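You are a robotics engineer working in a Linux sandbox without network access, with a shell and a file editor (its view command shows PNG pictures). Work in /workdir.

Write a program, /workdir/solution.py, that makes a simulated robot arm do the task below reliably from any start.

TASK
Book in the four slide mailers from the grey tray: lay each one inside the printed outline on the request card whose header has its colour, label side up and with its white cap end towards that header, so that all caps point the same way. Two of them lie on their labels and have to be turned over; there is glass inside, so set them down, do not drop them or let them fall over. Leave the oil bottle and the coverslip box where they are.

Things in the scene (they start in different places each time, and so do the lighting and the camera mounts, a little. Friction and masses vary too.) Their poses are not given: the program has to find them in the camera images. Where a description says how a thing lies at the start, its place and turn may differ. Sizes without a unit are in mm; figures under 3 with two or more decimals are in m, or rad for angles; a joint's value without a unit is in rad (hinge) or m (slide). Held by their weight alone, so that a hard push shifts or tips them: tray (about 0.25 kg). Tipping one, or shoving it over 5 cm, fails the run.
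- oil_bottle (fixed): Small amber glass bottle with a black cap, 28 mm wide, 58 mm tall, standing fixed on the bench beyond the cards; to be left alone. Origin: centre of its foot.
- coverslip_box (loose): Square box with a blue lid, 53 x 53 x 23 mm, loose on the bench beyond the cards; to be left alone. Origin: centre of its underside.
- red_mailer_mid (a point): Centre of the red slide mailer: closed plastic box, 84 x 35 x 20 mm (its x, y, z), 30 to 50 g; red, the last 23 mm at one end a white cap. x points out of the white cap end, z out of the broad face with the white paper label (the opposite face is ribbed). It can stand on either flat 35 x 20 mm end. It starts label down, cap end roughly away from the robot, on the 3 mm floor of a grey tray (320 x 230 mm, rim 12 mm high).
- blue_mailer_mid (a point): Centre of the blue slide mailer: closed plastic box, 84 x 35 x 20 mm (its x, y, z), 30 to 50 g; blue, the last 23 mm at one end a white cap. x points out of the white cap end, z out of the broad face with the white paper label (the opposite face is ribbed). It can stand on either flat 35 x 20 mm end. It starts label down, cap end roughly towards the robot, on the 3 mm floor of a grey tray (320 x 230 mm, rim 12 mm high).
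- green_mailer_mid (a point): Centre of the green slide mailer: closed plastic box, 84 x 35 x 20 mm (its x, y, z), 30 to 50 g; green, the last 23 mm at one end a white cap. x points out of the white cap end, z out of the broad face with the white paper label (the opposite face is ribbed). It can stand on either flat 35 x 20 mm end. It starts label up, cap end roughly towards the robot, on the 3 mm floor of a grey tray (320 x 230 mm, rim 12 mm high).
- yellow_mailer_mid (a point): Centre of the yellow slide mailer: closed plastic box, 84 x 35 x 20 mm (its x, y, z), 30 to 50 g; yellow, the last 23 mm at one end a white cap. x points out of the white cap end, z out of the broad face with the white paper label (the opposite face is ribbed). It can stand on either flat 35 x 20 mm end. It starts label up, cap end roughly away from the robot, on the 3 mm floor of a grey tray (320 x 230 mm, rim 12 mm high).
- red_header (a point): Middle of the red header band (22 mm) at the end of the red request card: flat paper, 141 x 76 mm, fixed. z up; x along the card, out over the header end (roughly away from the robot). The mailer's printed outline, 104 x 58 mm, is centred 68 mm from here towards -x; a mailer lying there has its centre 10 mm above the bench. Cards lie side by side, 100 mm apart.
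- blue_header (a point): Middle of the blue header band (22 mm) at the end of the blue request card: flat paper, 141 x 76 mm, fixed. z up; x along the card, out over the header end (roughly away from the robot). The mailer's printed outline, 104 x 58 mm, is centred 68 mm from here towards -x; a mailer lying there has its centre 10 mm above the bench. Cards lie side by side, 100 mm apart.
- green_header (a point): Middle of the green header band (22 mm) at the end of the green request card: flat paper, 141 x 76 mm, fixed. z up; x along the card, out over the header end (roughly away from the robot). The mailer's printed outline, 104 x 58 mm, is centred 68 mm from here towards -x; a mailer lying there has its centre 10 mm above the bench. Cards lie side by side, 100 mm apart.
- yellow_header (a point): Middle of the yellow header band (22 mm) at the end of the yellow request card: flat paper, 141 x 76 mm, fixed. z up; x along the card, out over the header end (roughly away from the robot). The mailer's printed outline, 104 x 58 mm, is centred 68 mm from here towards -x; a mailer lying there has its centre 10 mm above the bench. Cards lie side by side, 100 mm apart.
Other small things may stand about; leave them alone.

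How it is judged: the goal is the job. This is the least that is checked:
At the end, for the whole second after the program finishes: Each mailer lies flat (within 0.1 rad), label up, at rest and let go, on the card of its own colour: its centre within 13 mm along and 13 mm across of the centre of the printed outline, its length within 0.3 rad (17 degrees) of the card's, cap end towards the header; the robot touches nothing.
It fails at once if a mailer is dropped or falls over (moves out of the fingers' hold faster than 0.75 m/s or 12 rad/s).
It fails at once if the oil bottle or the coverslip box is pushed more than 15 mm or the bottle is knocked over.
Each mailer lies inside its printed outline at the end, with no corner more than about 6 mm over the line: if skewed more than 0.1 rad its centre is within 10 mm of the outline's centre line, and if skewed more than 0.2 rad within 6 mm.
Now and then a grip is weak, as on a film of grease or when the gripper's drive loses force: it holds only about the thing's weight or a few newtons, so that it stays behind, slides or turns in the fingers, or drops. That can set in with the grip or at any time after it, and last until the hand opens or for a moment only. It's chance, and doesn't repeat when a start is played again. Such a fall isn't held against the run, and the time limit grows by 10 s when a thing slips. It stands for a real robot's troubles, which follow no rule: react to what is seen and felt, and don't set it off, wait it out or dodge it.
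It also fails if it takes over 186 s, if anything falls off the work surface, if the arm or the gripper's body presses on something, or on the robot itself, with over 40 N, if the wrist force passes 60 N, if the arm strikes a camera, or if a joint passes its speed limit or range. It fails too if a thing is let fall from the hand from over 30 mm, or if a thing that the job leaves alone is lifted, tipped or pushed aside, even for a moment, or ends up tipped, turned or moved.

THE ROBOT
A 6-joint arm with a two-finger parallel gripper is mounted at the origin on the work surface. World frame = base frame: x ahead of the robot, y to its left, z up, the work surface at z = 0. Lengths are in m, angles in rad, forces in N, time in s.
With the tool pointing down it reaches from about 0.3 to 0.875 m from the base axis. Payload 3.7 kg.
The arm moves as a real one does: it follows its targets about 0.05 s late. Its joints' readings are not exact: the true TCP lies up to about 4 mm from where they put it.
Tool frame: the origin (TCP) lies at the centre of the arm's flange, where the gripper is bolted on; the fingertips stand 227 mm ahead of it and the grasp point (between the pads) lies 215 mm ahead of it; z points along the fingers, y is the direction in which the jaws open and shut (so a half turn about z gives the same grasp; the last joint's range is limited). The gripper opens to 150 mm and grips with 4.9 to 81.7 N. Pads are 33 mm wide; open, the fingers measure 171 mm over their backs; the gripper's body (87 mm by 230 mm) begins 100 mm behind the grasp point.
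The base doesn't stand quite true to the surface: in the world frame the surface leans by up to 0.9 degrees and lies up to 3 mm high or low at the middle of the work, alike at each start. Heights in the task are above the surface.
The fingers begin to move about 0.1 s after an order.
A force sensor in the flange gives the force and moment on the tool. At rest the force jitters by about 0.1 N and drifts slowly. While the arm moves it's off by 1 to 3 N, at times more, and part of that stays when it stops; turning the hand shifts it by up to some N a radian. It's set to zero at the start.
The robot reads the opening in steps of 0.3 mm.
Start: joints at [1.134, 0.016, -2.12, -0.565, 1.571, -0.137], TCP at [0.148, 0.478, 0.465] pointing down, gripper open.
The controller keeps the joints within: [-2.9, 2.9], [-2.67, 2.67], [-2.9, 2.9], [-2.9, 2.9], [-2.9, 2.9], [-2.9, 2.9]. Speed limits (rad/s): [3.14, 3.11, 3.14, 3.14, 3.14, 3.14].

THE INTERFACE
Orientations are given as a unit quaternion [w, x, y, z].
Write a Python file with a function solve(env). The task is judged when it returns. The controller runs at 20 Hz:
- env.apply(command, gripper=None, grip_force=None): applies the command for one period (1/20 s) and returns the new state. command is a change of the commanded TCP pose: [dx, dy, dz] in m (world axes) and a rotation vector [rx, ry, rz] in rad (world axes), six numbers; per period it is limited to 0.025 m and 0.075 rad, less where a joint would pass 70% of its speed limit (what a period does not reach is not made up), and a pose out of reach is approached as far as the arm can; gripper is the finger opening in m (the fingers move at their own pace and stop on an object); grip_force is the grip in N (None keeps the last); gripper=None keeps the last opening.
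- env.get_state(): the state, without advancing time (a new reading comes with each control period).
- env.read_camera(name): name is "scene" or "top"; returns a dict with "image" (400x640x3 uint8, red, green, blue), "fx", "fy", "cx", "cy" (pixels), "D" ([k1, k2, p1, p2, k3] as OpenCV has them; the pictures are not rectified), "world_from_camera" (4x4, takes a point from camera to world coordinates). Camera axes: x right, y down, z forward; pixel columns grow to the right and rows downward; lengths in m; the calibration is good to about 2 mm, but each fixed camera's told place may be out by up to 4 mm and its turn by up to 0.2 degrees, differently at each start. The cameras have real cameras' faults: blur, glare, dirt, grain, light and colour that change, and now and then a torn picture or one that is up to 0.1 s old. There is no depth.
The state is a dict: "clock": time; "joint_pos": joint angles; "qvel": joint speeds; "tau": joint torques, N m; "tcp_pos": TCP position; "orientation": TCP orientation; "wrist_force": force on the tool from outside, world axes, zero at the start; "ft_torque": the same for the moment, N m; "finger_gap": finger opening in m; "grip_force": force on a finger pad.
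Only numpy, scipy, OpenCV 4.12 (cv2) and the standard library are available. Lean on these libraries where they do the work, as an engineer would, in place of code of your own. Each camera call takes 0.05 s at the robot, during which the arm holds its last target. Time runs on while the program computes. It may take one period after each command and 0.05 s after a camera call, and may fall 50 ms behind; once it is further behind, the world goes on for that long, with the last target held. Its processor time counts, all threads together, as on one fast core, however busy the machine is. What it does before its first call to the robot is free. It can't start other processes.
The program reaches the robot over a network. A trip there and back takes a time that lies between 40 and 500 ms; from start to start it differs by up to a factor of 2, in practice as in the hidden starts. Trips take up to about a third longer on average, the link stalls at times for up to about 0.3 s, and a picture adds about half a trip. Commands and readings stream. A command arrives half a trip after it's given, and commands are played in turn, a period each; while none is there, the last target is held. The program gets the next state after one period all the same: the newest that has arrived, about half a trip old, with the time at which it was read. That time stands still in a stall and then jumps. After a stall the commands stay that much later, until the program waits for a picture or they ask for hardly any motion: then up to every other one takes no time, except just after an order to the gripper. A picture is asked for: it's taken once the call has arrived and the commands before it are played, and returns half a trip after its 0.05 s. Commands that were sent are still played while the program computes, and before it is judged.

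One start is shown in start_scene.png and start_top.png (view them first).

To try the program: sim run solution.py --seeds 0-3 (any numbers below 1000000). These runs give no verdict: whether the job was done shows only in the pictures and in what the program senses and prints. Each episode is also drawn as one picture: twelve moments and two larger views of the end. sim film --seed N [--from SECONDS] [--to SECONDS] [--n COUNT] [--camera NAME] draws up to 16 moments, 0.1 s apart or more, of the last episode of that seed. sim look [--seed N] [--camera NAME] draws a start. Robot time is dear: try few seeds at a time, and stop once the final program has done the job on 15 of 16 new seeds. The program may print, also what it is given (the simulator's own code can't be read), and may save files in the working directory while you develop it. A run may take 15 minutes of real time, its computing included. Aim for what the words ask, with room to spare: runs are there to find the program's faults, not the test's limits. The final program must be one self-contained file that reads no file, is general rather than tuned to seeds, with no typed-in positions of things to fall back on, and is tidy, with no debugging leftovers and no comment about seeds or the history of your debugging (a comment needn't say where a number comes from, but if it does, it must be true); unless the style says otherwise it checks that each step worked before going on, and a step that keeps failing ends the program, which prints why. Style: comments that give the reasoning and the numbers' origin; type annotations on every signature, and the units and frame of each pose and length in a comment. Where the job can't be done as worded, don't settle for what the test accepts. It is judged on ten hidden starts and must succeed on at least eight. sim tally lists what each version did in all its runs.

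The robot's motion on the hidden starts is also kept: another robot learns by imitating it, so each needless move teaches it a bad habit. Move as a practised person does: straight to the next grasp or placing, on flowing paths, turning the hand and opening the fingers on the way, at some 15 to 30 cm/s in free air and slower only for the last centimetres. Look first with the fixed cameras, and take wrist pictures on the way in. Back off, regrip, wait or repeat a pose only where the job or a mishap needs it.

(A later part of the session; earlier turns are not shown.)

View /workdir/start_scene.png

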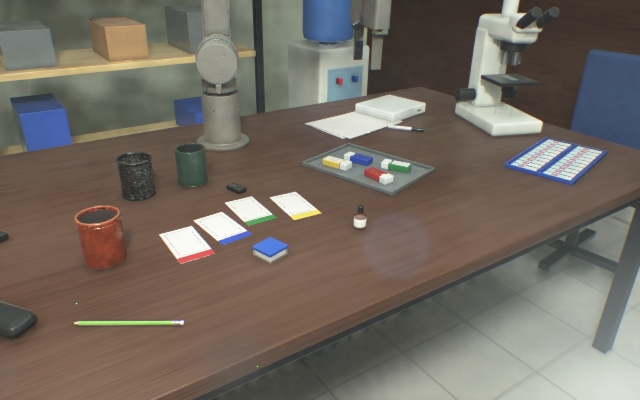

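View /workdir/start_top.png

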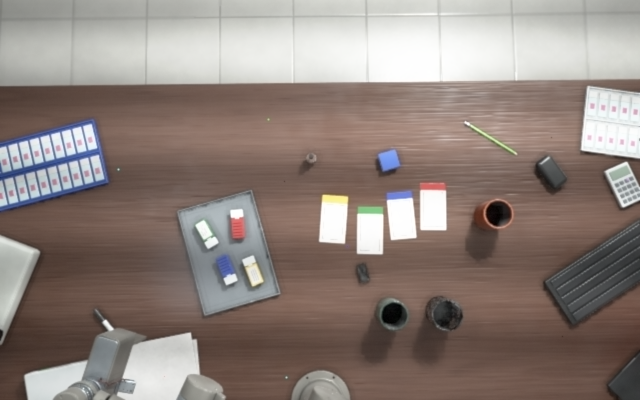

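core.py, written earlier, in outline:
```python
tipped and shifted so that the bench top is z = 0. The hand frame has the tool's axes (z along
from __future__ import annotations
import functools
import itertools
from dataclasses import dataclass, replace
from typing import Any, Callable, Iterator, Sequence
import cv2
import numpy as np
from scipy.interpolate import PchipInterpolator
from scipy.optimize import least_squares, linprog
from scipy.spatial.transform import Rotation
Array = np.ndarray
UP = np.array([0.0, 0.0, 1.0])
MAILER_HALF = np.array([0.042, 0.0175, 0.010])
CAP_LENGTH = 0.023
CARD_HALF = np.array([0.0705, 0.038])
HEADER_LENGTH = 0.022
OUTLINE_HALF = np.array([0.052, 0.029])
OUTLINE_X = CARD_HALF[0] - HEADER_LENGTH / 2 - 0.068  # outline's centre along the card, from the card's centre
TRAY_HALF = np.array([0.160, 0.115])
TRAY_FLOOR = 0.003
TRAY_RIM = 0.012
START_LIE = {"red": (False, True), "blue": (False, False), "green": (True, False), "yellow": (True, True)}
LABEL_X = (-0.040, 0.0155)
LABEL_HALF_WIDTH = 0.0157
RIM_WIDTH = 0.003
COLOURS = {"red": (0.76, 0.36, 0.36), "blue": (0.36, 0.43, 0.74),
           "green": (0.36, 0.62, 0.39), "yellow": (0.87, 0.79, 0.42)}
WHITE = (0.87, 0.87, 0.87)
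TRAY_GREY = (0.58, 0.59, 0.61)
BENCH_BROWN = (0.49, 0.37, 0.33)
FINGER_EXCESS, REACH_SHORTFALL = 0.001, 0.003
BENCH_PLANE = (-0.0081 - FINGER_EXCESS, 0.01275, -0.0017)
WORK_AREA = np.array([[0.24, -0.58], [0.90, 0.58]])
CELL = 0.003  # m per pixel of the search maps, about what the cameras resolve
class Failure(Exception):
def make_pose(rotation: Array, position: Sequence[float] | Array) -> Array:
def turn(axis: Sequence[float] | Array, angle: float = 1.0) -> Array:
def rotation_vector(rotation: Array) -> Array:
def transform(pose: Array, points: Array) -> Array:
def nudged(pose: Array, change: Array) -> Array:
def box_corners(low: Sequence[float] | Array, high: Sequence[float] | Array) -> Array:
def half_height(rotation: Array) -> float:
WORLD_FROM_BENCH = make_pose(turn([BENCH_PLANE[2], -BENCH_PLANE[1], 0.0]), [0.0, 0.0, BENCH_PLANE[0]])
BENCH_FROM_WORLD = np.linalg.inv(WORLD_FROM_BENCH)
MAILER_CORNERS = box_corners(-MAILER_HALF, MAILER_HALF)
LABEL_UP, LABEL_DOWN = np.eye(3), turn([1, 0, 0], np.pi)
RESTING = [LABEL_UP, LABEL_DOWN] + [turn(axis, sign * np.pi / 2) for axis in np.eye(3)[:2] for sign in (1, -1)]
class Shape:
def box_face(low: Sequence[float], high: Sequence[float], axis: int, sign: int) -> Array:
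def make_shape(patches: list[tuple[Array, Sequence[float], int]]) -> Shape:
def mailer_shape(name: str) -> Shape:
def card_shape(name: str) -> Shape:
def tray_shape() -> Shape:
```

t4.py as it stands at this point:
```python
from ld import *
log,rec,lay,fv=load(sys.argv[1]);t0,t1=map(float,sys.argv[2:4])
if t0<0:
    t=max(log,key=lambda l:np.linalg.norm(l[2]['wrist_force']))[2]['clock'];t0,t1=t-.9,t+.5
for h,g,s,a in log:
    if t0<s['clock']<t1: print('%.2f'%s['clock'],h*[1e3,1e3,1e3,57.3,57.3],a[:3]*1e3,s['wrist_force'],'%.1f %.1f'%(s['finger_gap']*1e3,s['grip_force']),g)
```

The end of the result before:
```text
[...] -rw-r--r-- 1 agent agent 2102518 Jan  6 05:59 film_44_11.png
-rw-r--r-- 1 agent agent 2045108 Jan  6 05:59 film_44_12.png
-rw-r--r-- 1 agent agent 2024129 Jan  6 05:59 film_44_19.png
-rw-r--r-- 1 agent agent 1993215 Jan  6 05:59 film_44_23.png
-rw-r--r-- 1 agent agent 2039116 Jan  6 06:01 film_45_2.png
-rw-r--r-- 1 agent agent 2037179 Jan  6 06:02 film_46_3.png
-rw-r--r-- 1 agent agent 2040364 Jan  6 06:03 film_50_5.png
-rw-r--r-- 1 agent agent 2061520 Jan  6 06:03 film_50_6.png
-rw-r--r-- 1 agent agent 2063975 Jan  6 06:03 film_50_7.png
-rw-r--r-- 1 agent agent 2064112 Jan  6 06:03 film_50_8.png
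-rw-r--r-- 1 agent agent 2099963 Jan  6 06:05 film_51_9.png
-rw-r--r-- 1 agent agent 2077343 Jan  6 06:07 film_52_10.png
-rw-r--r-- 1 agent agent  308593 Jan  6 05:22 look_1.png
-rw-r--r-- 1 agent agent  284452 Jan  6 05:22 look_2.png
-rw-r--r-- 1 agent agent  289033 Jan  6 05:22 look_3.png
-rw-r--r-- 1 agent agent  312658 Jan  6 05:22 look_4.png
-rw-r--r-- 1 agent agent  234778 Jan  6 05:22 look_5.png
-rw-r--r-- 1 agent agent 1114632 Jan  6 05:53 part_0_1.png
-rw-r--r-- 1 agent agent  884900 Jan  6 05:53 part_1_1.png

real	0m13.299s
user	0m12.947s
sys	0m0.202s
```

```bash
cd /workdir; cat > v5.py <<'EOF'
import pickle,sys
from core import *
rows=[]
for i in sys.argv[1:]:
    log,rec,lay,first=pickle.load(open(f'data/run_{i}.pkl','rb'))
    last=[r for r in rec if r[0]=='check'][-1]
    print(i,last[-1],max(np.linalg.norm(l[2]['wrist_force']) for l in log))
    a=(first[0]['image']*160).clip(0,255).astype('uint8');b=cv2.imdecode(last[1]['views'][0]['image'],1)
    d=cv2.absdiff(a,b)*3
    rows.append(np.hstack([a,b,d])[:,:,::-1])
cv2.imwrite('data/m.png',np.vstack(rows))
EOF
python v5.py 419 496 525 558 589
```

View /workdir/data/m.png

```text
419 44.625 14.645598536513667
496 42.4167 15.425838771969074
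525 48.2417 19.95348866669207
558 43.6167 48.97116603886337
589 43.875 16.441902029712068
```

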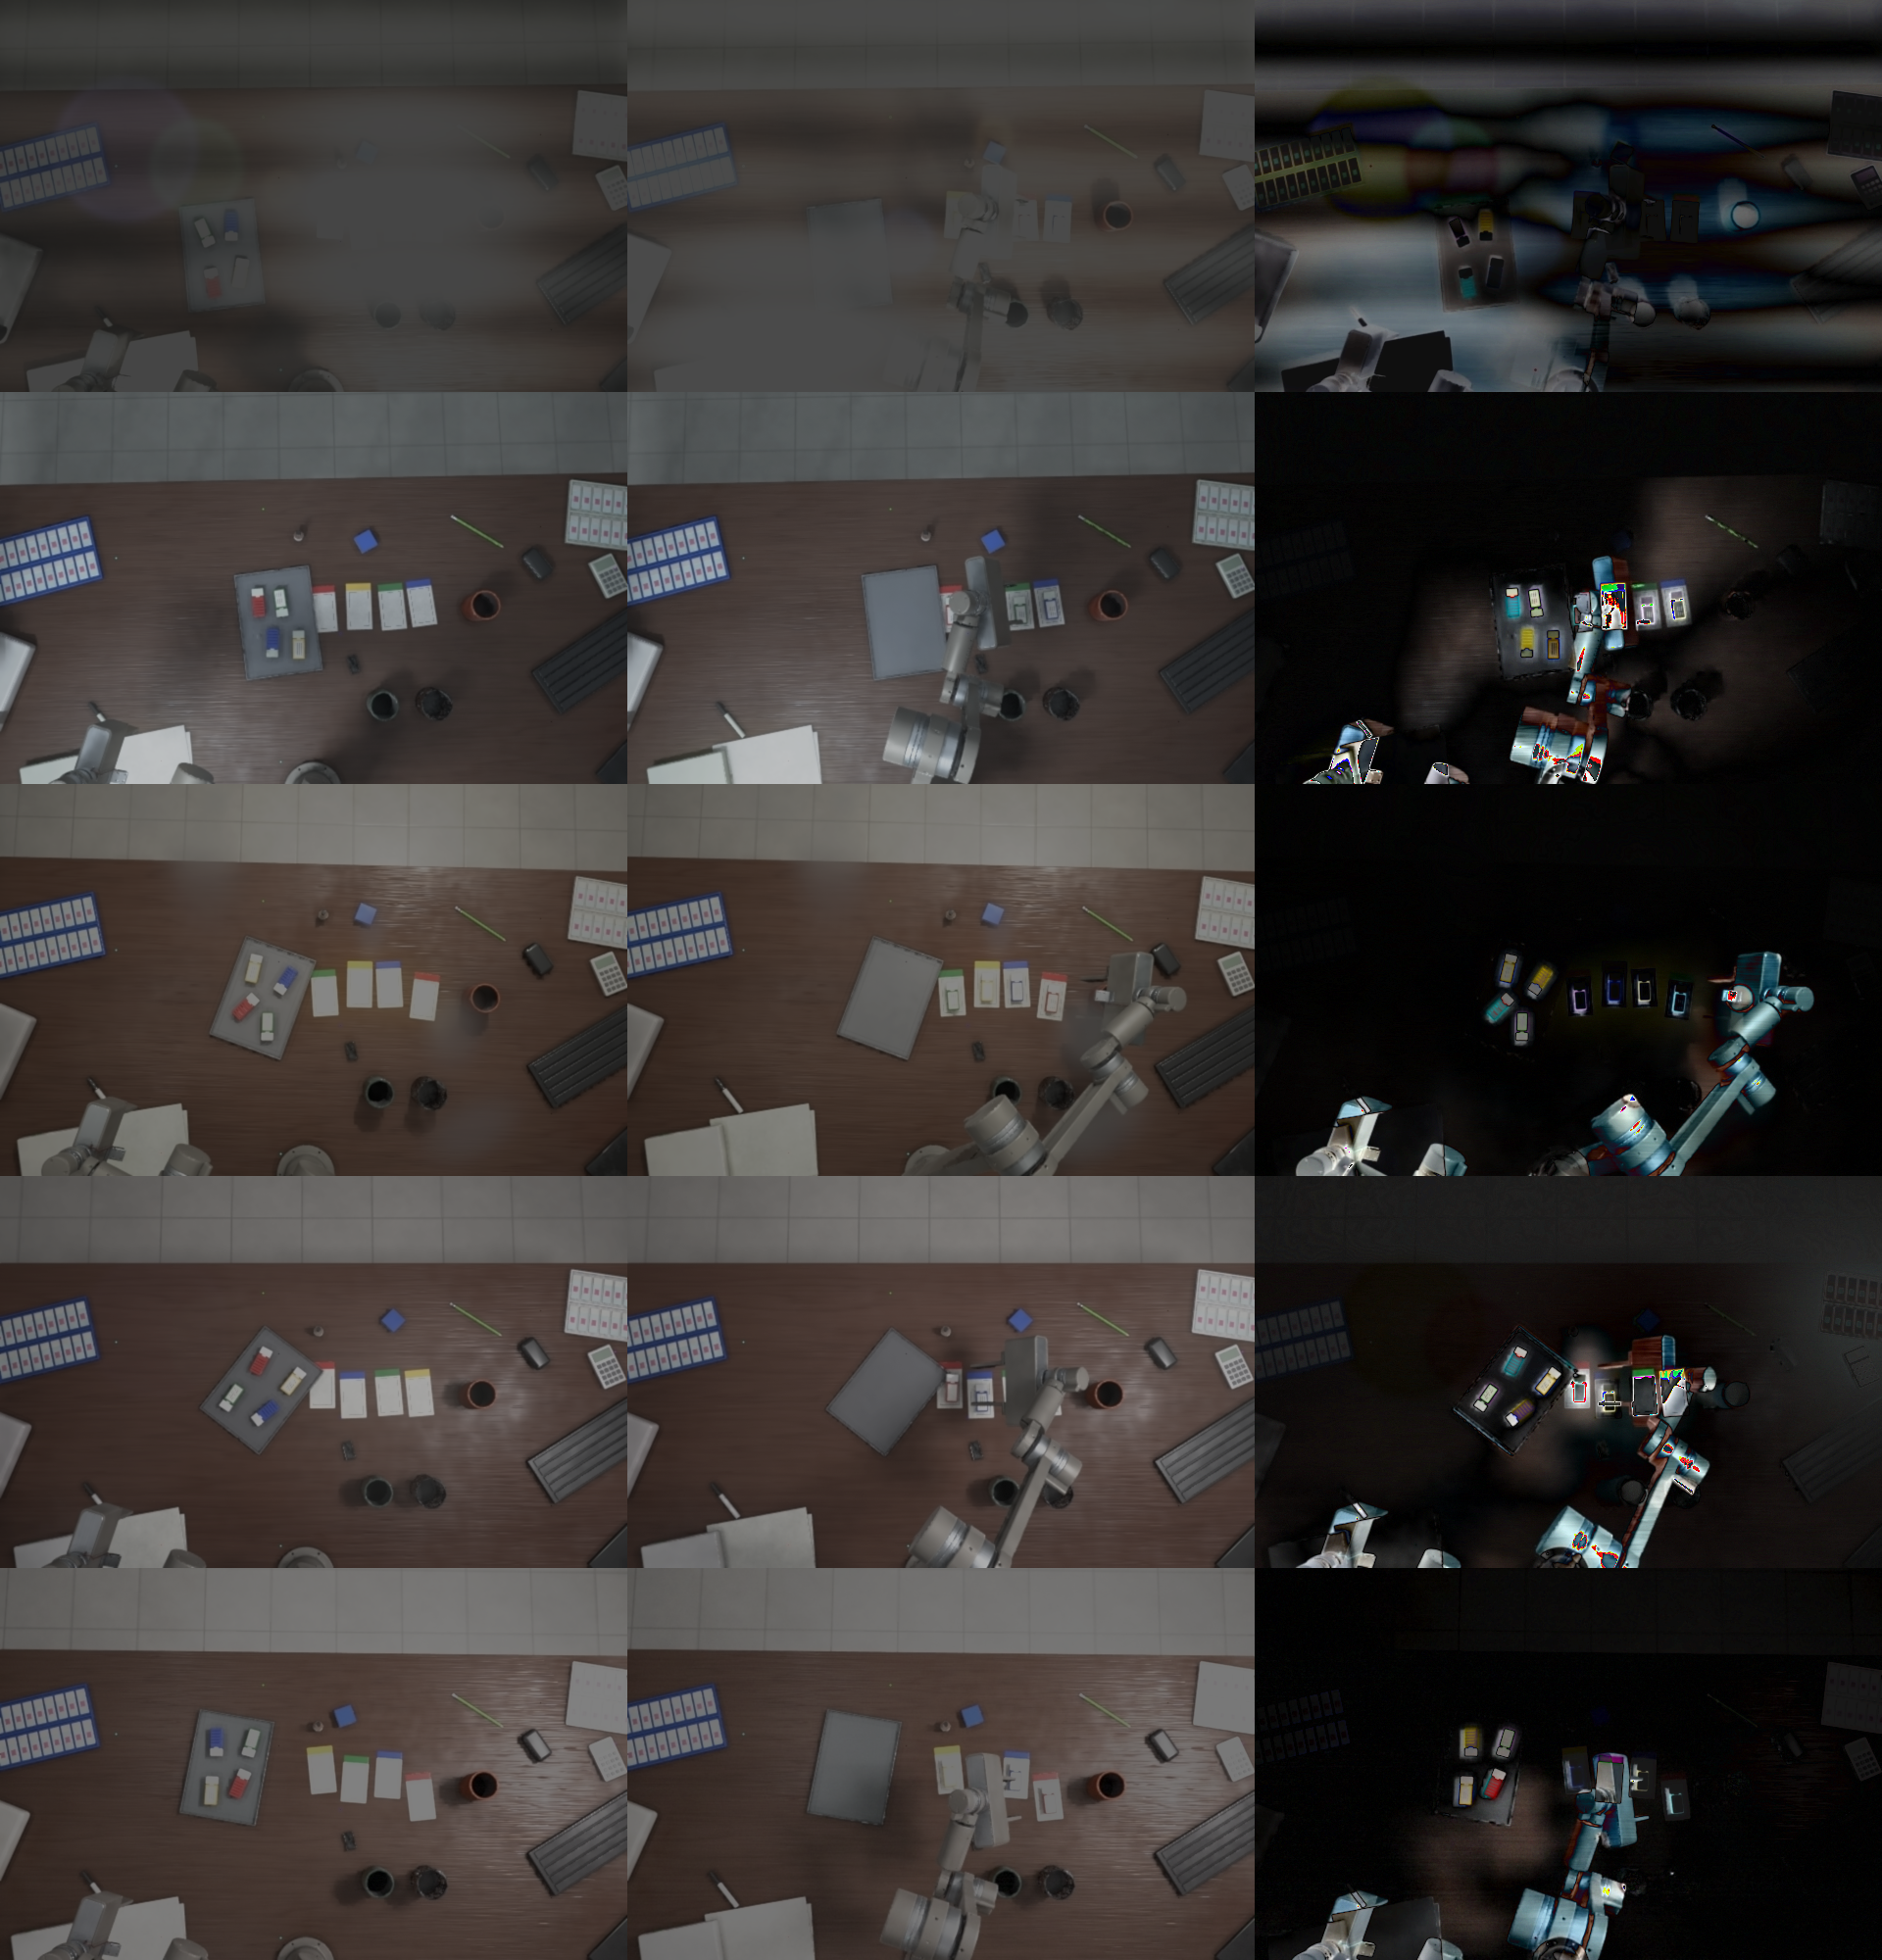

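```bash
cd /workdir; python t4.py 558 -1 0 | head -40; sim run dev.py --seeds 19; (cat dev.py fault_put.py; echo 'SPEC={1:("stay",),2:("rim",0,-.135,1.3),4:("end",0,0,0)}') > f1.py; sim run f1.py --seeds 12; sim tally | tail -3
```

```text
16.10 [ 536.1 -253.6   11.2    4.     0.1] [ 536.5 -253.5   13.1] [ 1.1 -0.4  0.4] 35.1 12.0 None
16.15 [ 536.1 -253.6   10.6    4.     0.1] [ 536.5 -253.5   12.5] [ 0.5 -0.5  0.7] 35.1 12.0 None
16.20 [ 536.1 -253.6   10.5    4.     0.1] [ 536.4 -253.5   11.9] [ 0.8 -0.6  1. ] 35.1 12.0 None
16.25 [ 536.1 -253.6   10.5    4.     0.1] [ 536.8 -253.7   11.9] [0.2 0.  6.7] 35.1 13.7 None
16.62 [ 536.1 -253.6   10.5    4.     0.1] [ 537.1 -253.9   11.9] [ 0.  -0.3  6.8] 35.1 12.7 0.047
16.88 [ 536.1 -253.6   10.5    4.     0.1] [ 537.3 -251.4   11.8] [-20.6  21.8  37.3] 41.8 19.0 None
16.93 [ 536.1 -253.6   10.5    4.     0.1] [ 537.2 -251.    11.8] [-20.3  21.7  38.5] 42.4 19.2 None
16.98 [ 536.1 -253.6   10.7    4.     0.1] [ 537.2 -250.9   11.8] [-21.1  21.4  38.6] 42.7 19.4 None
17.02 [ 536.1 -253.6   12.2    4.     0.1] [ 537.2 -250.9   11.8] [-20.9  21.6  38.3] 42.7 19.3 None
17.07 [ 536.1 -253.6   15.6    4.     0.1] [ 537.2 -250.8   11.9] [-18.9  21.3  34.4] 43.0 17.2 None
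17.12 [ 536.1 -253.6   21.2    4.     0.1] [ 537.1 -250.    12. ] [-11.1  19.2  21. ] 44.5 11.2 None
17.18 [ 536.1 -253.6   28.3    4.     0.1] [ 536.1 -251.1   13.1] [ 1.5 -1.2 -1.9] 46.1 0.0 None
17.23 [ 536.1 -253.6   35.8    4.     0.1] [ 535.3 -251.3   16.3] [ 1.1 -0.5 -2.2] 46.7 0.0 None
17.27 [ 536.  -252.9   42.4    4.1    0. ] [ 535.1 -251.3   22.2] [ 0.7 -1.2 -2.3] 47.0 0.0 None
17.32 [ 535.7 -250.4   47.1    4.3   -0.3] [ 535.4 -251.6   30.2] [ 0.6 -1.1 -2.7] 47.0 0.0 None
17.38 [ 535.  -245.2   49.7    4.8   -0.9] [ 535.9 -251.9   38.5] [-0.4 -0.3 -1.2] 47.0 0.0 None
17.43 [ 533.9 -236.9   50.5    5.6   -1.8] [ 536.1 -251.3   45.4] [-0.  -1.8 -0.4] 47.0 0.0 None
seed 19: ran (43.92 s, 2.17 s of it while the program computed)
  peaks (forces smoothed over 0.04 s; joint_speed as a share of its limit): {'wrist_N': 9.62, 'joint_speed': 0.49}
  printed:
    0.0 plan yellow w84 pick [576.9  37.3  20.   52.1   0. ] place [ 533.9 -346.6   17.    94.5    0. ] play 12 6 cost 7.8 
    9.0   set early -4.2 push 0.7 off [0. 0.]
    9.0 plan green w35 pick [527.9 222.7  20.  145.6   0. ] place [ 535.9 -253.4   17.     4.     0. ] play 12 6 cost 8.5 
    12.6    check yellow like 0.76 [2.1 1.8 0.3]
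    16.3   set early -3.7 push 1.7 off [-1.8 -0.1]
    16.4 plan blue w84 pick [486.9 127.3  28.2  39.6 -45. ] place [497.6 193.1  29.2 -70.4  45. ] play 11 6 cost 8.5 
    19.5    check green like 0.79 [0.8 0.6 0.3]
    23.0   set early -0.3 push 3.5 off [-1.8 -0.7]
    23.4    turn [8.5 8.5 7.8 3.7 6.6 2.4 5.1 2.3 3.9] [-0.2 -0.8]
    23.5 plan blue w84 pick [509.4 163.5  28.2 -70.4 -45. ] place [ 527.6 -135.8   26.2  -88.3   45. ] play 8 6 cost 3.9 
    28.2   set early 1.0 push 3.4 off [-1.8 -0.7]
    28.3 plan red w84 pick [641.9 143.2  28.2  62.2 -45. ] place [606.5  80.   29.2  62.2  45. ] play 8 6 cost 13.6 
    32.2    check blue like 0.78 [-0.4 -0.4  0. ]
    35.5   set early -2.5 push 3.4 off [-1.6 -0.6]
    35.9    turn [9.3 9.  8.3 8.1 5.7 1.4 3.9 2.3 3.6] [ 0.7 -2.3]
    36.0 plan red w84 pick [621.9 108.5  28.2  62.3 -45. ] place [551.8 -64.1  26.2  90.1  45. ] play 8 6 cost 8.4 
    40.9   set early 3.0 push 3.4 off [-1.6 -0.6]
    42.4    check red like 0.66 [ 1.1 -3.6 -0. ]
    DONE 42.4
    red [-3.9 -9.3 -0.1] margin 2.2 | blue [ 0.  -0.4  0. ] margin 10.0 | green [1.2 0.8 0.3] margin 8.7 | yellow [2.2 2.5 0.3] margin 7.5 | weak [(5.9, 9.9)] off [-1.9 -0.6  0. ]
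    id 558
seed 19 drawn, picture: /workdir/pics/film_53_19.png
1 run
seed 12: stopped at 26.99 s: the program stopped with an error, or used up its computing time (26.99 s, 3.76 s of it while the program computed)
  peaks (forces smoothed over 0.04 s; joint_speed as a share of its limit): {'wrist_N': 9.83, 'joint_speed': 0.48}
  printed:
    Traceback (most recent call last):
      File "/workdir/f1.py", line 1505, in solve
        job=Job(env);job.run();print('DONE %.1f'%job.robot.state['clock'])
                     ~~~~~~~^^
      File "/workdir/f1.py", line 1465, in run
        move = self.next_transfer()  # planned while the fingers open
      File "/workdir/f1.py", line 1520, in _fnt
        pose=self.mailers[m.name];pick,lean=min(((p,l) for p,l in grasps(pose,1,np.pi/4) if posture(p) and np.cos(p[3])*p[4]<0),key=lambda g:travel_time(self.robot.hand,g[0]))
                                            ~~~^^^^^^^^^^^^^^^^^^^^^^^^^^^^^^^^^^^^^^^^^^^^^^^^^^^^^^^^^^^^^^^^^^^^^^^^^^^^^^^^^^^^^^^^^^^^^^^^^^^^^^^^^^^^^^^^^^^^^^^^^^^^^^^^
    ValueError: min() iterable argument is empty
    0.0 plan yellow w35 pick [517.1 287.7  20.   -1.7   0. ] place [573.1 -43.6  17.    6.4   0. ] play 12 6 cost 4.6 
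    INJECT ('stay',) yellow
    yellow mailer: it slipped from the fingers; looking for it
    8.2    check red like 0.94 [ 0.3 -0.1  0.2]
    8.2    check blue like 0.90 [-0.2  0.2  0.3]
    8.2    check green like 0.91 [-0.   0.1 -0.1]
    8.2    found yellow like 0.89 [516.9 288.1  13. ] [ 0.  0. 10.] yaw -2
    8.2 plan yellow w35 pick [516.9 288.1  20.   -2.    0. ] place [573.1 -43.6  17.    6.4   0. ] play 12 6 cost 3.6 
    INJECT ('rim', 0, -0.135, 1.3) yellow
      left at [566.1 110.5   0. ] [-0.  0. 10.] 72.48896848609535
    yellow mailer: injected; looking for it
    19.1    check red like 0.91 [-0.6 -1.4 -0.6]
    19.1    check blue like 0.87 [ 0.  -0.3  0. ]
    19.1    check green like 0.91 [ 0.1  0.  -0. ]
    19.1    found yellow like 0.93 [568.5 106.9  17.9] [1.7 0.2 9.9] yaw 72
    19.1 plan green w35 pick [662.5 169.6  20.  163.8   0. ] place [ 545.5 -143.3   17.    -4.9    0. ] play 12 6 cost 12.3 
    26.9   set early -3.8 push 2.5 off [0. 0.]
    27.0 plan blue w84 pick [663.4 266.1  28.2  89.2  45. ] place [663.8 290.   29.2  89.2 -45. ] play 12 6 cost 10.3 
    red [ 43.  545.3  -0. ] margin -inf | blue [103.4 520.8  -0. ] margin -inf | green [0.5 0.2 0. ] margin 9.5 | yellow [ -4.6 150.5  65.5] margin -inf | weak [(15.5, 5.0)] off [0. 0. 0.]
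    id 589
seed 12 drawn, picture: /workdir/pics/film_54_12.png
1 run
version 13, dev.py: 1 runs, on seeds 19; peak wrist force 10 N, highest fall 0 mm, largest shift of a thing to be left alone 1 mm
version 14, f1.py: 1 runs, on seeds 12; peak wrist force 10 N, highest fall 0 mm, largest shift of a thing to be left alone 0 mm
The program as it stands hasn't run.
```

```bash
cd /workdir; cat > t6.py <<'EOF'
import pickle,glob
from core import *
np.set_printoptions(precision=1,suppress=True,linewidth=200)
for f in sorted(glob.glob('data/run_*')):
    log,rec,lay,first=pickle.load(open(f,'rb'))
    print(f,' | '.join('%s%s %.1f/%.1f'%(r[1]['move']['name'][0],'L' if abs(r[1]['move']['pick'][4])<.3 else 'C' if r[1]['move']['further']==0 else 'S',r[1]['early']*1e3,r[1]['push']) for r in rec if r[0]=='set'))
EOF
python t6.py; python t4.py 558 7.6 9.6; python t4.py 558 39.8 41.6
```

View /workdir/pics/film_53_19.png

```text
data/run_419.pkl yL -0.1/10.0 | gL -0.3/6.6 | rS -1.1/10.7 | rC -2.1/12.3 | bS -3.3/8.4 | bC -1.3/4.6
data/run_496.pkl yL 0.2/9.7 | gL 0.2/8.5 | rS -3.2/3.5 | rC -1.9/7.3 | bS -2.0/3.9 | bC -2.0/3.7
data/run_506.pkl gL 0.1/7.9 | bS -4.1/0.6
data/run_516.pkl yL -0.2/8.0 | gL 0.2/4.3 | rS 6.5/26.9 | rS 4.1/15.6 | rC 5.1/7.1 | rC 3.8/7.0 | bS 4.5/18.8 | bC 6.4/25.8
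data/run_522.pkl yL -0.1/11.9 | rL -0.2/9.2 | rS 2.1/3.4 | bC 2.8/3.2 | rC 0.6/3.7 | gL 3.8/12.3 | rL -0.0/9.1
data/run_525.pkl yL -0.0/5.8 | gL -6.1/9.7 | bS 1.8/8.5 | bC -2.7/4.8 | rS -1.4/5.1 | rC -2.1/10.0
data/run_532.pkl yL -0.0/8.2 | gL 0.4/3.1 | rS 1.0/6.2 | rC 2.3/5.1 | bS 3.1/7.4 | bC 3.1/6.6
data/run_533.pkl yL 0.3/6.6 | gL -0.1/8.6 | rS 0.7/5.4 | rC 2.6/4.2 | bS 1.8/3.7 | bC 1.9/4.4
7.62 [ 534.1 -344.1   53.7   94.2    0.1] [ 537.  -329.    62.6] [ 0.3 -0.9 -1.5] 83.9 6.3 None
7.67 [ 533.9 -346.    48.7   94.4    0.1] [ 536.3 -338.4   61.9] [-0.9 -0.4 -0.6] 83.9 6.3 None
7.72 [ 533.9 -346.3   42.5   94.5    0.1] [ 535.6 -344.3   59.5] [-0.2 -0.2 -0.4] 83.9 6.3 None
7.77 [ 533.9 -346.3   36.    94.5    0.1] [ 535.3 -347.1   55.1] [-0.4 -1.1 -0.3] 83.9 6.3 None
7.82 [ 533.9 -346.3   30.    94.5    0.1] [ 535.2 -347.5   49. ] [ 0.2 -0.9 -0. ] 83.9 6.3 None
7.87 [ 533.9 -346.3   25.1   94.5    0.1] [ 534.9 -347.    41.6] [-0.4  0.3 -0.5] 83.9 6.3 None
7.92 [ 533.9 -346.3   21.9   94.5    0.1] [ 534.3 -346.2   34. ] [-1.2  0.4 -1.3] 83.9 6.3 None
7.97 [ 533.9 -346.3   20.2   94.5    0.1] [ 533.7 -345.5   27.4] [-0.   0.3 -2.3] 83.9 6.3 None
8.02 [ 533.9 -346.3   19.7   94.5    0.1] [ 533.4 -345.1   22.4] [-0.1  0.7 -1.2] 83.9 6.3 None
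8.07 [ 533.9 -346.3   19.7   94.5    0.1] [ 533.2 -344.9   19.6] [-0.7  0.8 -1.2] 83.9 6.3 None
8.12 [ 533.9 -346.3   19.1   94.5    0.1] [ 533.3 -345.    18.8] [-0.8  1.2 -1.4] 83.9 6.3 None
8.17 [ 533.9 -346.3   18.5   94.5    0.1] [ 533.5 -345.1   19. ] [-0.7  1.2 -1.2] 83.9 6.3 None
8.22 [ 533.9 -346.3   17.9   94.5    0.1] [ 533.7 -345.3   19.3] [-0.7  1.1 -1.6] 83.9 6.3 None
8.27 [ 533.9 -346.3   17.3   94.5    0.1] [ 534.  -345.5   19.6] [-0.8  0.8 -1.2] 83.9 6.3 None
8.32 [ 533.9 -346.3   17.1   94.5    0.1] [ 534.3 -345.7   19.6] [-0.9  0.7 -0.7] 83.9 6.3 None
8.37 [ 533.9 -346.3   17.1   94.5    0.1] [ 534.3 -345.8   19.3] [-0.5  0.7 -1.1] 83.9 6.3 None
8.42 [ 533.9 -346.3   16.8   94.5    0.1] [ 534.2 -345.7   18.6] [-0.5  0.5 -1.2] 83.9 6.3 None
8.47 [ 533.9 -346.3   16.2   94.5    0.1] [ 534.1 -345.6   18.2] [-0.5  0.6 -1.1] 83.9 6.3 None
8.52 [ 533.9 -346.3   15.7   94.5    0.1] [ 534.1 -345.7   18. ] [-0.3  0.6 -0.6] 83.9 6.3 None
8.57 [ 533.9 -346.3   15.5   94.5    0.1] [ 534.2 -345.7   17.7] [-0.1  0.8  0.1] 83.9 6.3 None
8.62 [ 533.9 -346.3   15.2   94.5    0.1] [ 534.2 -345.7   17.1] [-0.3  0.9 -0.2] 83.9 6.3 None
8.67 [ 533.9 -346.3   14.6   94.5    0.1] [ 534.1 -345.7   16.5] [-0.1  1.   0.1] 83.9 6.3 None
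8.72 [ 533.9 -346.3   14.    94.5    0.1] [ 534.1 -345.7   16.1] [-0.5  0.9  0.1] 83.9 6.3 None
8.77 [ 533.9 -346.3   13.6   94.5    0.1] [ 534.1 -345.7   15.6] [-0.2  0.8  0.1] 83.9 6.3 None
8.82 [ 533.9 -346.3   13.1   94.5    0.1] [ 534.1 -345.7   15. ] [-0.3  1.1 -0.1] 83.9 6.3 None
8.87 [ 533.9 -346.3   13.    94.5    0.1] [ 534.1 -345.7   14.4] [-0.3  1.1 -0.2] 83.9 6.3 None
8.92 [ 533.9 -346.3   13.    94.5    0.1] [ 534.1 -345.6   13.9] [ 0.   1.5 -0.2] 83.9 6.3 None
8.97 [ 533.9 -346.3   13.    94.5    0.1] [ 534.  -345.6   13.5] [-0.3  1.3 -0.2] 83.9 6.3 None
9.02 [ 533.9 -346.3   13.8   94.5    0.1] [ 534.  -345.6   13.4] [-0.2  1.3 -0. ] 83.9 6.3 0.096
9.07 [ 533.9 -346.3   13.8   94.5    0.1] [ 534.  -345.6   13.4] [-0.3  1.4 -0.2] 83.9 6.3 None
9.12 [ 533.9 -346.3   13.8   94.5    0.1] [ 534.  -345.6   13.5] [-0.9  1.4 -1.3] 83.9 6.3 None
9.17 [ 533.9 -346.3   13.8   94.5    0.1] [ 534.1 -345.6   13.7] [-0.6  1.5 -0.5] 85.1 0.0 None
9.22 [ 533.9 -346.3   13.8   94.5    0.1] [ 534.1 -345.7   13.8] [-0.7  1.3 -0.5] 90.9 0.0 None
9.27 [ 533.9 -346.3   13.8   94.5    0.1] [ 534.  -345.6   13.8] [-0.7  1.  -0.7] 94.2 0.0 None
9.32 [ 533.9 -346.3   14.    94.5    0.1] [ 534.  -345.6   13.8] [-0.8  1.  -0.9] 95.5 0.0 None
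9.37 [ 533.9 -346.3   15.5   94.5    0.1] [ 534.  -345.6   13.9] [-0.6  1.  -0.8] 95.8 0.0 None
9.42 [ 533.9 -346.3   18.9   94.5    0.1] [ 534.  -345.6   14.1] [-0.2  1.1 -1.1] 96.1 0.0 None
9.47 [ 533.9 -346.3   24.5   94.5    0.1] [ 533.8 -345.4   14.7] [-0.2  0.6 -1.7] 96.1 0.0 None
9.52 [ 533.9 -346.3   31.6   94.5    0.1] [ 533.5 -345.2   16.6] [-0.1  1.2 -2.1] 96.1 0.0 None
9.57 [ 533.9 -346.3   39.1   94.5    0.1] [ 533.2 -344.9   20.8] [ 0.   1.2 -1.7] 96.1 0.0 None
39.83 [572.4 -13.6  68.2  81.9  16.8] [578.2   0.6  69.9] [ 0.   1.2 -0.3] 83.9 12.0 None
39.88 [570.  -19.3  68.2  82.9  19.7] [576.1  -5.3  70.1] [ 0.9  1.1 -0.1] 83.9 12.0 None
39.93 [567.7 -24.9  68.2  83.8  22.6] [573.8 -11.2  70.1] [ 1.3  0.7 -0.4] 83.9 12.0 None
39.98 [565.5 -30.6  68.2  84.7  25.5] [571.1 -16.9  69.9] [ 0.2  0.5 -0.4] 83.9 12.0 None
40.03 [563.2 -36.1  68.2  85.6  28.4] [568.2 -22.5  69.6] [-0.6  1.5 -1.3] 83.9 12.0 None
40.08 [561.  -41.6  68.2  86.5  31.5] [565.7 -28.1  69.5] [-0.   0.3 -0. ] 83.9 12.0 None
40.13 [558.8 -46.9  68.2  87.3  34.5] [563.4 -33.7  69.5] [0.8 0.5 0.1] 83.9 12.0 None
40.18 [556.9 -51.7  68.2  88.1  37.3] [561.1 -39.3  69.7] [-0.3 -0.2 -1.1] 83.9 12.0 None
40.23 [555.2 -55.8  68.2  88.7  39.8] [559.2 -44.9  70.3] [-0.1  0.5 -1.2] 83.9 12.0 None
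40.28 [553.8 -59.2  68.   89.3  41.9] [557.6 -50.4  71. ] [ 0.8 -0.6  0.5] 83.9 12.0 None
40.33 [552.8 -61.7  66.9  89.7  43.4] [556.2 -55.4  71.4] [-0.9 -0.8  0.2] 83.9 12.0 None
40.38 [552.2 -63.3  64.4  89.9  44.4] [555.2 -59.7  71.6] [-0.6 -0.4 -0.5] 83.9 12.0 None
40.43 [551.9 -64.   60.2  90.1  44.9] [554.7 -63.2  71.3] [-0.4  0.1 -0.4] 83.9 12.0 None
40.48 [551.8 -64.3  54.7  90.1  45.1] [554.6 -65.7  69.8] [ 0.2 -0.6  0.8] 83.9 12.0 None
40.53 [551.8 -64.3  48.3  90.1  45.1] [554.7 -67.   66.6] [-0.3 -1.   1.4] 83.9 12.0 None
40.58 [551.8 -64.3  41.9  90.1  45.1] [554.1 -66.8  61.3] [-0.9 -0.5 -0.1] 83.9 12.0 None
40.63 [551.8 -64.3  36.4  90.1  45.1] [553.4 -66.1  54.4] [-1.1  0.5 -0. ] 83.9 12.0 None
40.68 [551.8 -64.3  32.3  90.1  45.1] [552.4 -65.3  46.9] [-0.4 -0.2 -0.4] 83.9 12.0 None
40.73 [551.8 -64.3  29.8  90.1  45.1] [551.5 -64.4  39.9] [-0.4  1.  -1.1] 83.9 12.0 None
40.78 [551.8 -64.3  28.8  90.1  45.1] [551.4 -64.   34.7] [-0.3 -0.7  3.7] 83.9 12.0 None
40.83 [551.8 -64.3  28.6  90.1  45.1] [551.6 -64.   31.3] [-0.1 -0.9  3.2] 83.9 12.0 None
40.88 [551.8 -64.3  28.6  90.1  45.1] [551.7 -64.   29.6] [-0. -1.  4.] 83.9 12.1 None
40.93 [551.8 -64.3  29.9  90.1  45.1] [551.8 -64.   29.3] [-0.  -0.2  4.7] 83.9 12.1 0.096
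40.98 [551.8 -64.3  29.9  90.1  45.1] [551.9 -63.9  29.3] [ 0.3 -0.4  4.6] 83.9 12.1 None
41.03 [551.8 -64.3  29.9  90.1  45.1] [551.9 -64.   29.8] [0.4 0.2 1.4] 83.9 12.0 None
41.08 [551.8 -64.3  29.9  90.1  45.1] [551.9 -64.   30.4] [0.2 0.1 0.4] 85.1 0.0 None
41.13 [551.8 -64.3  29.9  90.1  45.1] [552.  -63.9  30.8] [0.1 0.6 0.1] 90.9 0.0 None
41.18 [551.8 -64.3  29.9  90.1  45.1] [551.9 -63.9  30.8] [-0.2  0.3 -0.2] 94.2 0.0 None
41.23 [551.8 -64.3  30.1  90.1  45.1] [551.9 -63.8  30.8] [ 0.1  0.4 -0. ] 95.5 0.0 None
41.28 [551.8 -64.3  31.2  90.1  45.1] [551.8 -63.8  30.7] [-0.   0.4  0.1] 95.8 0.0 None
41.33 [551.8 -64.3  34.   90.1  45.1] [551.7 -63.8  30.7] [ 0.3  0.5 -0.3] 96.1 0.0 None
41.38 [551.8 -64.3  39.   90.1  45.1] [551.4 -63.6  31.1] [ 0.   0.4 -0.7] 96.1 0.0 None
41.43 [551.8 -64.3  46.2  90.1  45.1] [550.8 -63.2  32.5] [ 0.2 -0.4 -0.8] 96.1 0.0 None
41.48 [551.8 -64.3  55.1  90.1  45.1] [550.2 -62.8  36. ] [ 0.2  0.3 -1.3] 96.1 0.0 None
41.53 [551.8 -64.3  64.9  90.1  45.1] [550.  -62.6  42.1] [ 0.1  0.2 -1.2] 96.1 0.0 None
41.58 [551.8 -64.6  74.9  90.1  45.1] [550.1 -62.7  50.4] [ 0.2  0.9 -0. ] 96.1 0.0 None
Traceback (most recent call last):
  File "/workdir/t6.py", line 6, in <module>
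    print(f,' | '.join('%s%s %.1f/%.1f'%(r[1]['move']['name'][0],'L' if abs(r[1]['move']['pick'][4])<.3 else 'C' if r[1]['move']['further']==0 else 'S',r[1]['early']*1e3,r[1]['push']) for r in rec if r[0]=='set'))
            ~~~~~~~~~~^^^^^^^^^^^^^^^^^^^^^^^^^^^^^^^^^^^^^^^^^^^^^^^^^^^^^^^^^^^^^^^^^^^^^^^^^^^^^^^^^^^^^^^^^^^^^^^^^^^^^^^^^^^^^^^^^^^^^^^^^^^^^^^^^^^^^^^^^^^^^^^^^^^^^^^^^^^^^^^^^^^^^^^^^^^^^^^^^^^^^^^^^^^^^^
  File "/workdir/t6.py", line 6, in <genexpr>
    print(f,' | '.join('%s%s %.1f/%.1f'%(r[1]['move']['name'][0],'L' if abs(r[1]['move']['pick'][4])<.3 else 'C' if r[1]['move']['further']==0 else 'S',r[1]['early']*1e3,r[1]['push']) for r in rec if r[0]=='set'))
                                                                                                                                                                          ~~~~^^^^^^^^
KeyError: 'push'
```

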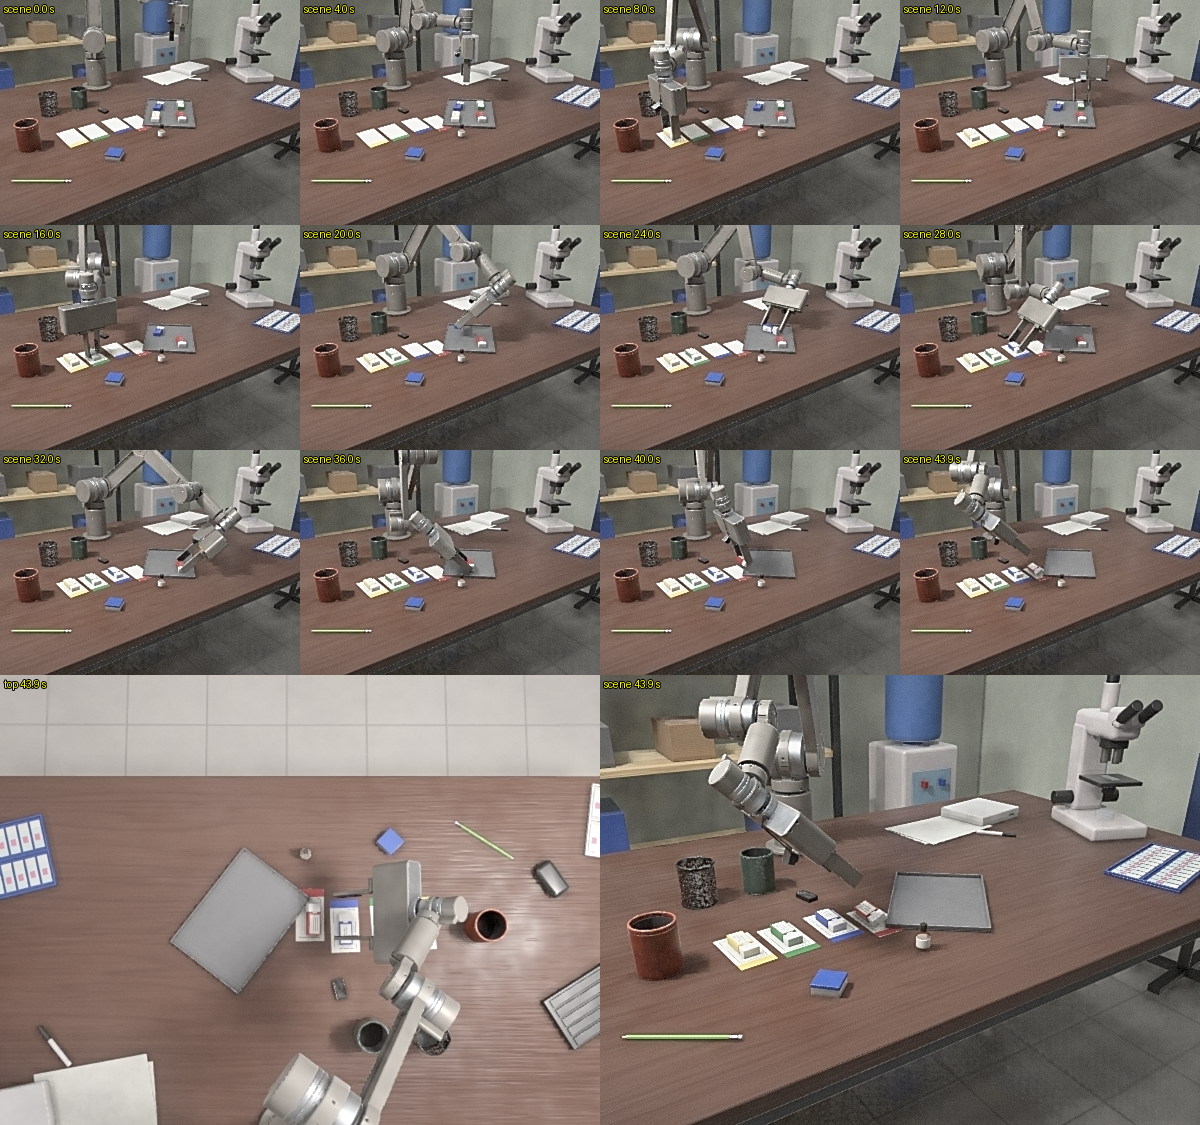

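```bash
cd /workdir; cat > v6.py <<'EOF'
import pickle,sys
from core import *
np.set_printoptions(precision=1,suppress=True,linewidth=200)
log,rec,lay,first=pickle.load(open(f'data/run_{sys.argv[1]}.pkl','rb'));name=sys.argv[2]
L=Layout(**lay);last=[r for r in rec if r[0]=='check' and r[1]['name']==name][-1]
rim=Obstacles(L).rim;loc=transform(np.linalg.inv(L.outline(name)),rim);print('nearest rim pts in outline frame',loc[np.argsort(np.abs(loc[:,1])+np.maximum(np.abs(loc[:,0])-.05,0))[:3]]*1e3)
rows=[]
for i in range(2):
    v=View(**first[i]);c=v.project(L.outline(name)[:3,3]).astype(int);row=[]
    for im in ((v.image*160).clip(0,255).astype('uint8'),cv2.imdecode(last[1]['views'][i]['image'],1)):
        for ov in (0,1):
            S=8;o=c-30;w=cv2.resize(cv2.convertScaleAbs(im[o[1]:o[1]+60,o[0]:o[0]+60,::-1],alpha=1.6),None,fx=S,fy=S,interpolation=cv2.INTER_CUBIC)
            if ov:
                for p in v.project(rim): cv2.circle(w,tuple(((p-o+.5)*S).astype(int)),1,(0,255,0),-1)
                for p in v.project(transform(last[1]['seen']['pose'],MAILER_CORNERS)): cv2.circle(w,tuple(((p-o+.5)*S).astype(int)),2,(255,0,0),-1)
            row.append(w)
    rows.append(np.hstack(row))
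cv2.imwrite('data/m.png',np.vstack(rows))
EOF
python v6.py 558 red; sim film --seed 19 --from 40.3 --to 42.2 --n 12 --camera scene
cat > t7.py <<'EOF'
import pickle
from core import *
np.set_printoptions(precision=1,suppress=True,linewidth=200)
L=pickle.load(open('data/lay.pkl','rb'))
for f,(l,m) in L.items():
    rim=Obstacles(l).rim
    n=max(COLOURS,key=lambda n:l.cards[n][1,3]);loc=transform(np.linalg.inv(l.outline(n)),rim);k=loc[np.abs(loc[:,0])<.046]
    print(f,n,k[np.argmin(np.abs(k[:,1]))]*1e3, 'tray',l.tray[:2,3]*1e3,np.degrees(np.arctan2(l.tray[1,0],l.tray[0,0])).round())
EOF
python t7.py
```

View /workdir/data/m.png

```text
nearest rim pts in outline frame [[51.5  4.7  2. ]
 [54.6  2.3  2. ]
 [48.4  7.1  2. ]]
picture: /workdir/pics/part_2_19.png
data/p_000.pkl yellow [ 45.9 182.2   2. ] tray [549.3 265.8] -17.0
data/p_001.pkl red [-44.   26.2   2. ] tray [496.   96.3] 6.0
data/p_002.pkl red [ 42.5 242.4   2. ] tray [516.6 307.9] 6.0
data/p_003.pkl blue [44.6 76.6  2. ] tray [623.8 135.8] -3.0
data/p_004.pkl yellow [-44.1  96.    2. ] tray [540.1 164.6] 9.0
data/p_005.pkl blue [-45.5 249.4   2. ] tray [542.9 309.4] 7.0
data/p_006.pkl blue [-42.9 114.9   2. ] tray [533.5 204.7] 16.0
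data/p_007.pkl red [45.3 70.8  2. ] tray [532.9 169. ] -26.0
data/p_008.pkl blue [-43.7  78.2   2. ] tray [594.3 149.2] 5.0
data/p_009.pkl red [ 44.1 161.2   2. ] tray [505.9 246. ] -6.0
data/p_010.pkl blue [ 43.8 191.9   2. ] tray [522.5 282. ] -18.0
data/p_011.pkl yellow [-44.5 224.1   2. ] tray [419.2 280.5] 6.0
data/p_012.pkl yellow [ 42.7 168.    2. ] tray [588.8 244.4] -10.0
data/p_013.pkl red [ 45.5 164.1   2. ] tray [579.5 251. ] -18.0
data/p_014.pkl yellow [-43.7 226.5   2. ] tray [480.9 290.5] 7.0
data/p_015.pkl yellow [42.9 48.9  2. ] tray [490.6 151.2] -19.0
data/p_016.pkl green [-44.   90.1   2. ] tray [520.3 151.8] 1.0
data/p_017.pkl red [ 43.9 116.4   2. ] tray [577.8 192.7] -25.0
data/p_018.pkl yellow [43.7 61.5  2. ] tray [513.4 169.7] -24.0
data/p_019.pkl red [44.6  9.9  2. ] tray [557.7 136.2] -38.0
data/p_020.pkl green [-44.8  99.1   2. ] tray [479.9 154.7] 2.0
data/p_021.pkl red [-45.   91.1   2. ] tray [589.2 162.9] 5.0
data/p_022.pkl red [-44.7 119.    2. ] tray [569.5 186.6] 1.0
data/p_023.pkl green [45.9 46.5  2. ] tray [525.5 141.7] -19.0
```

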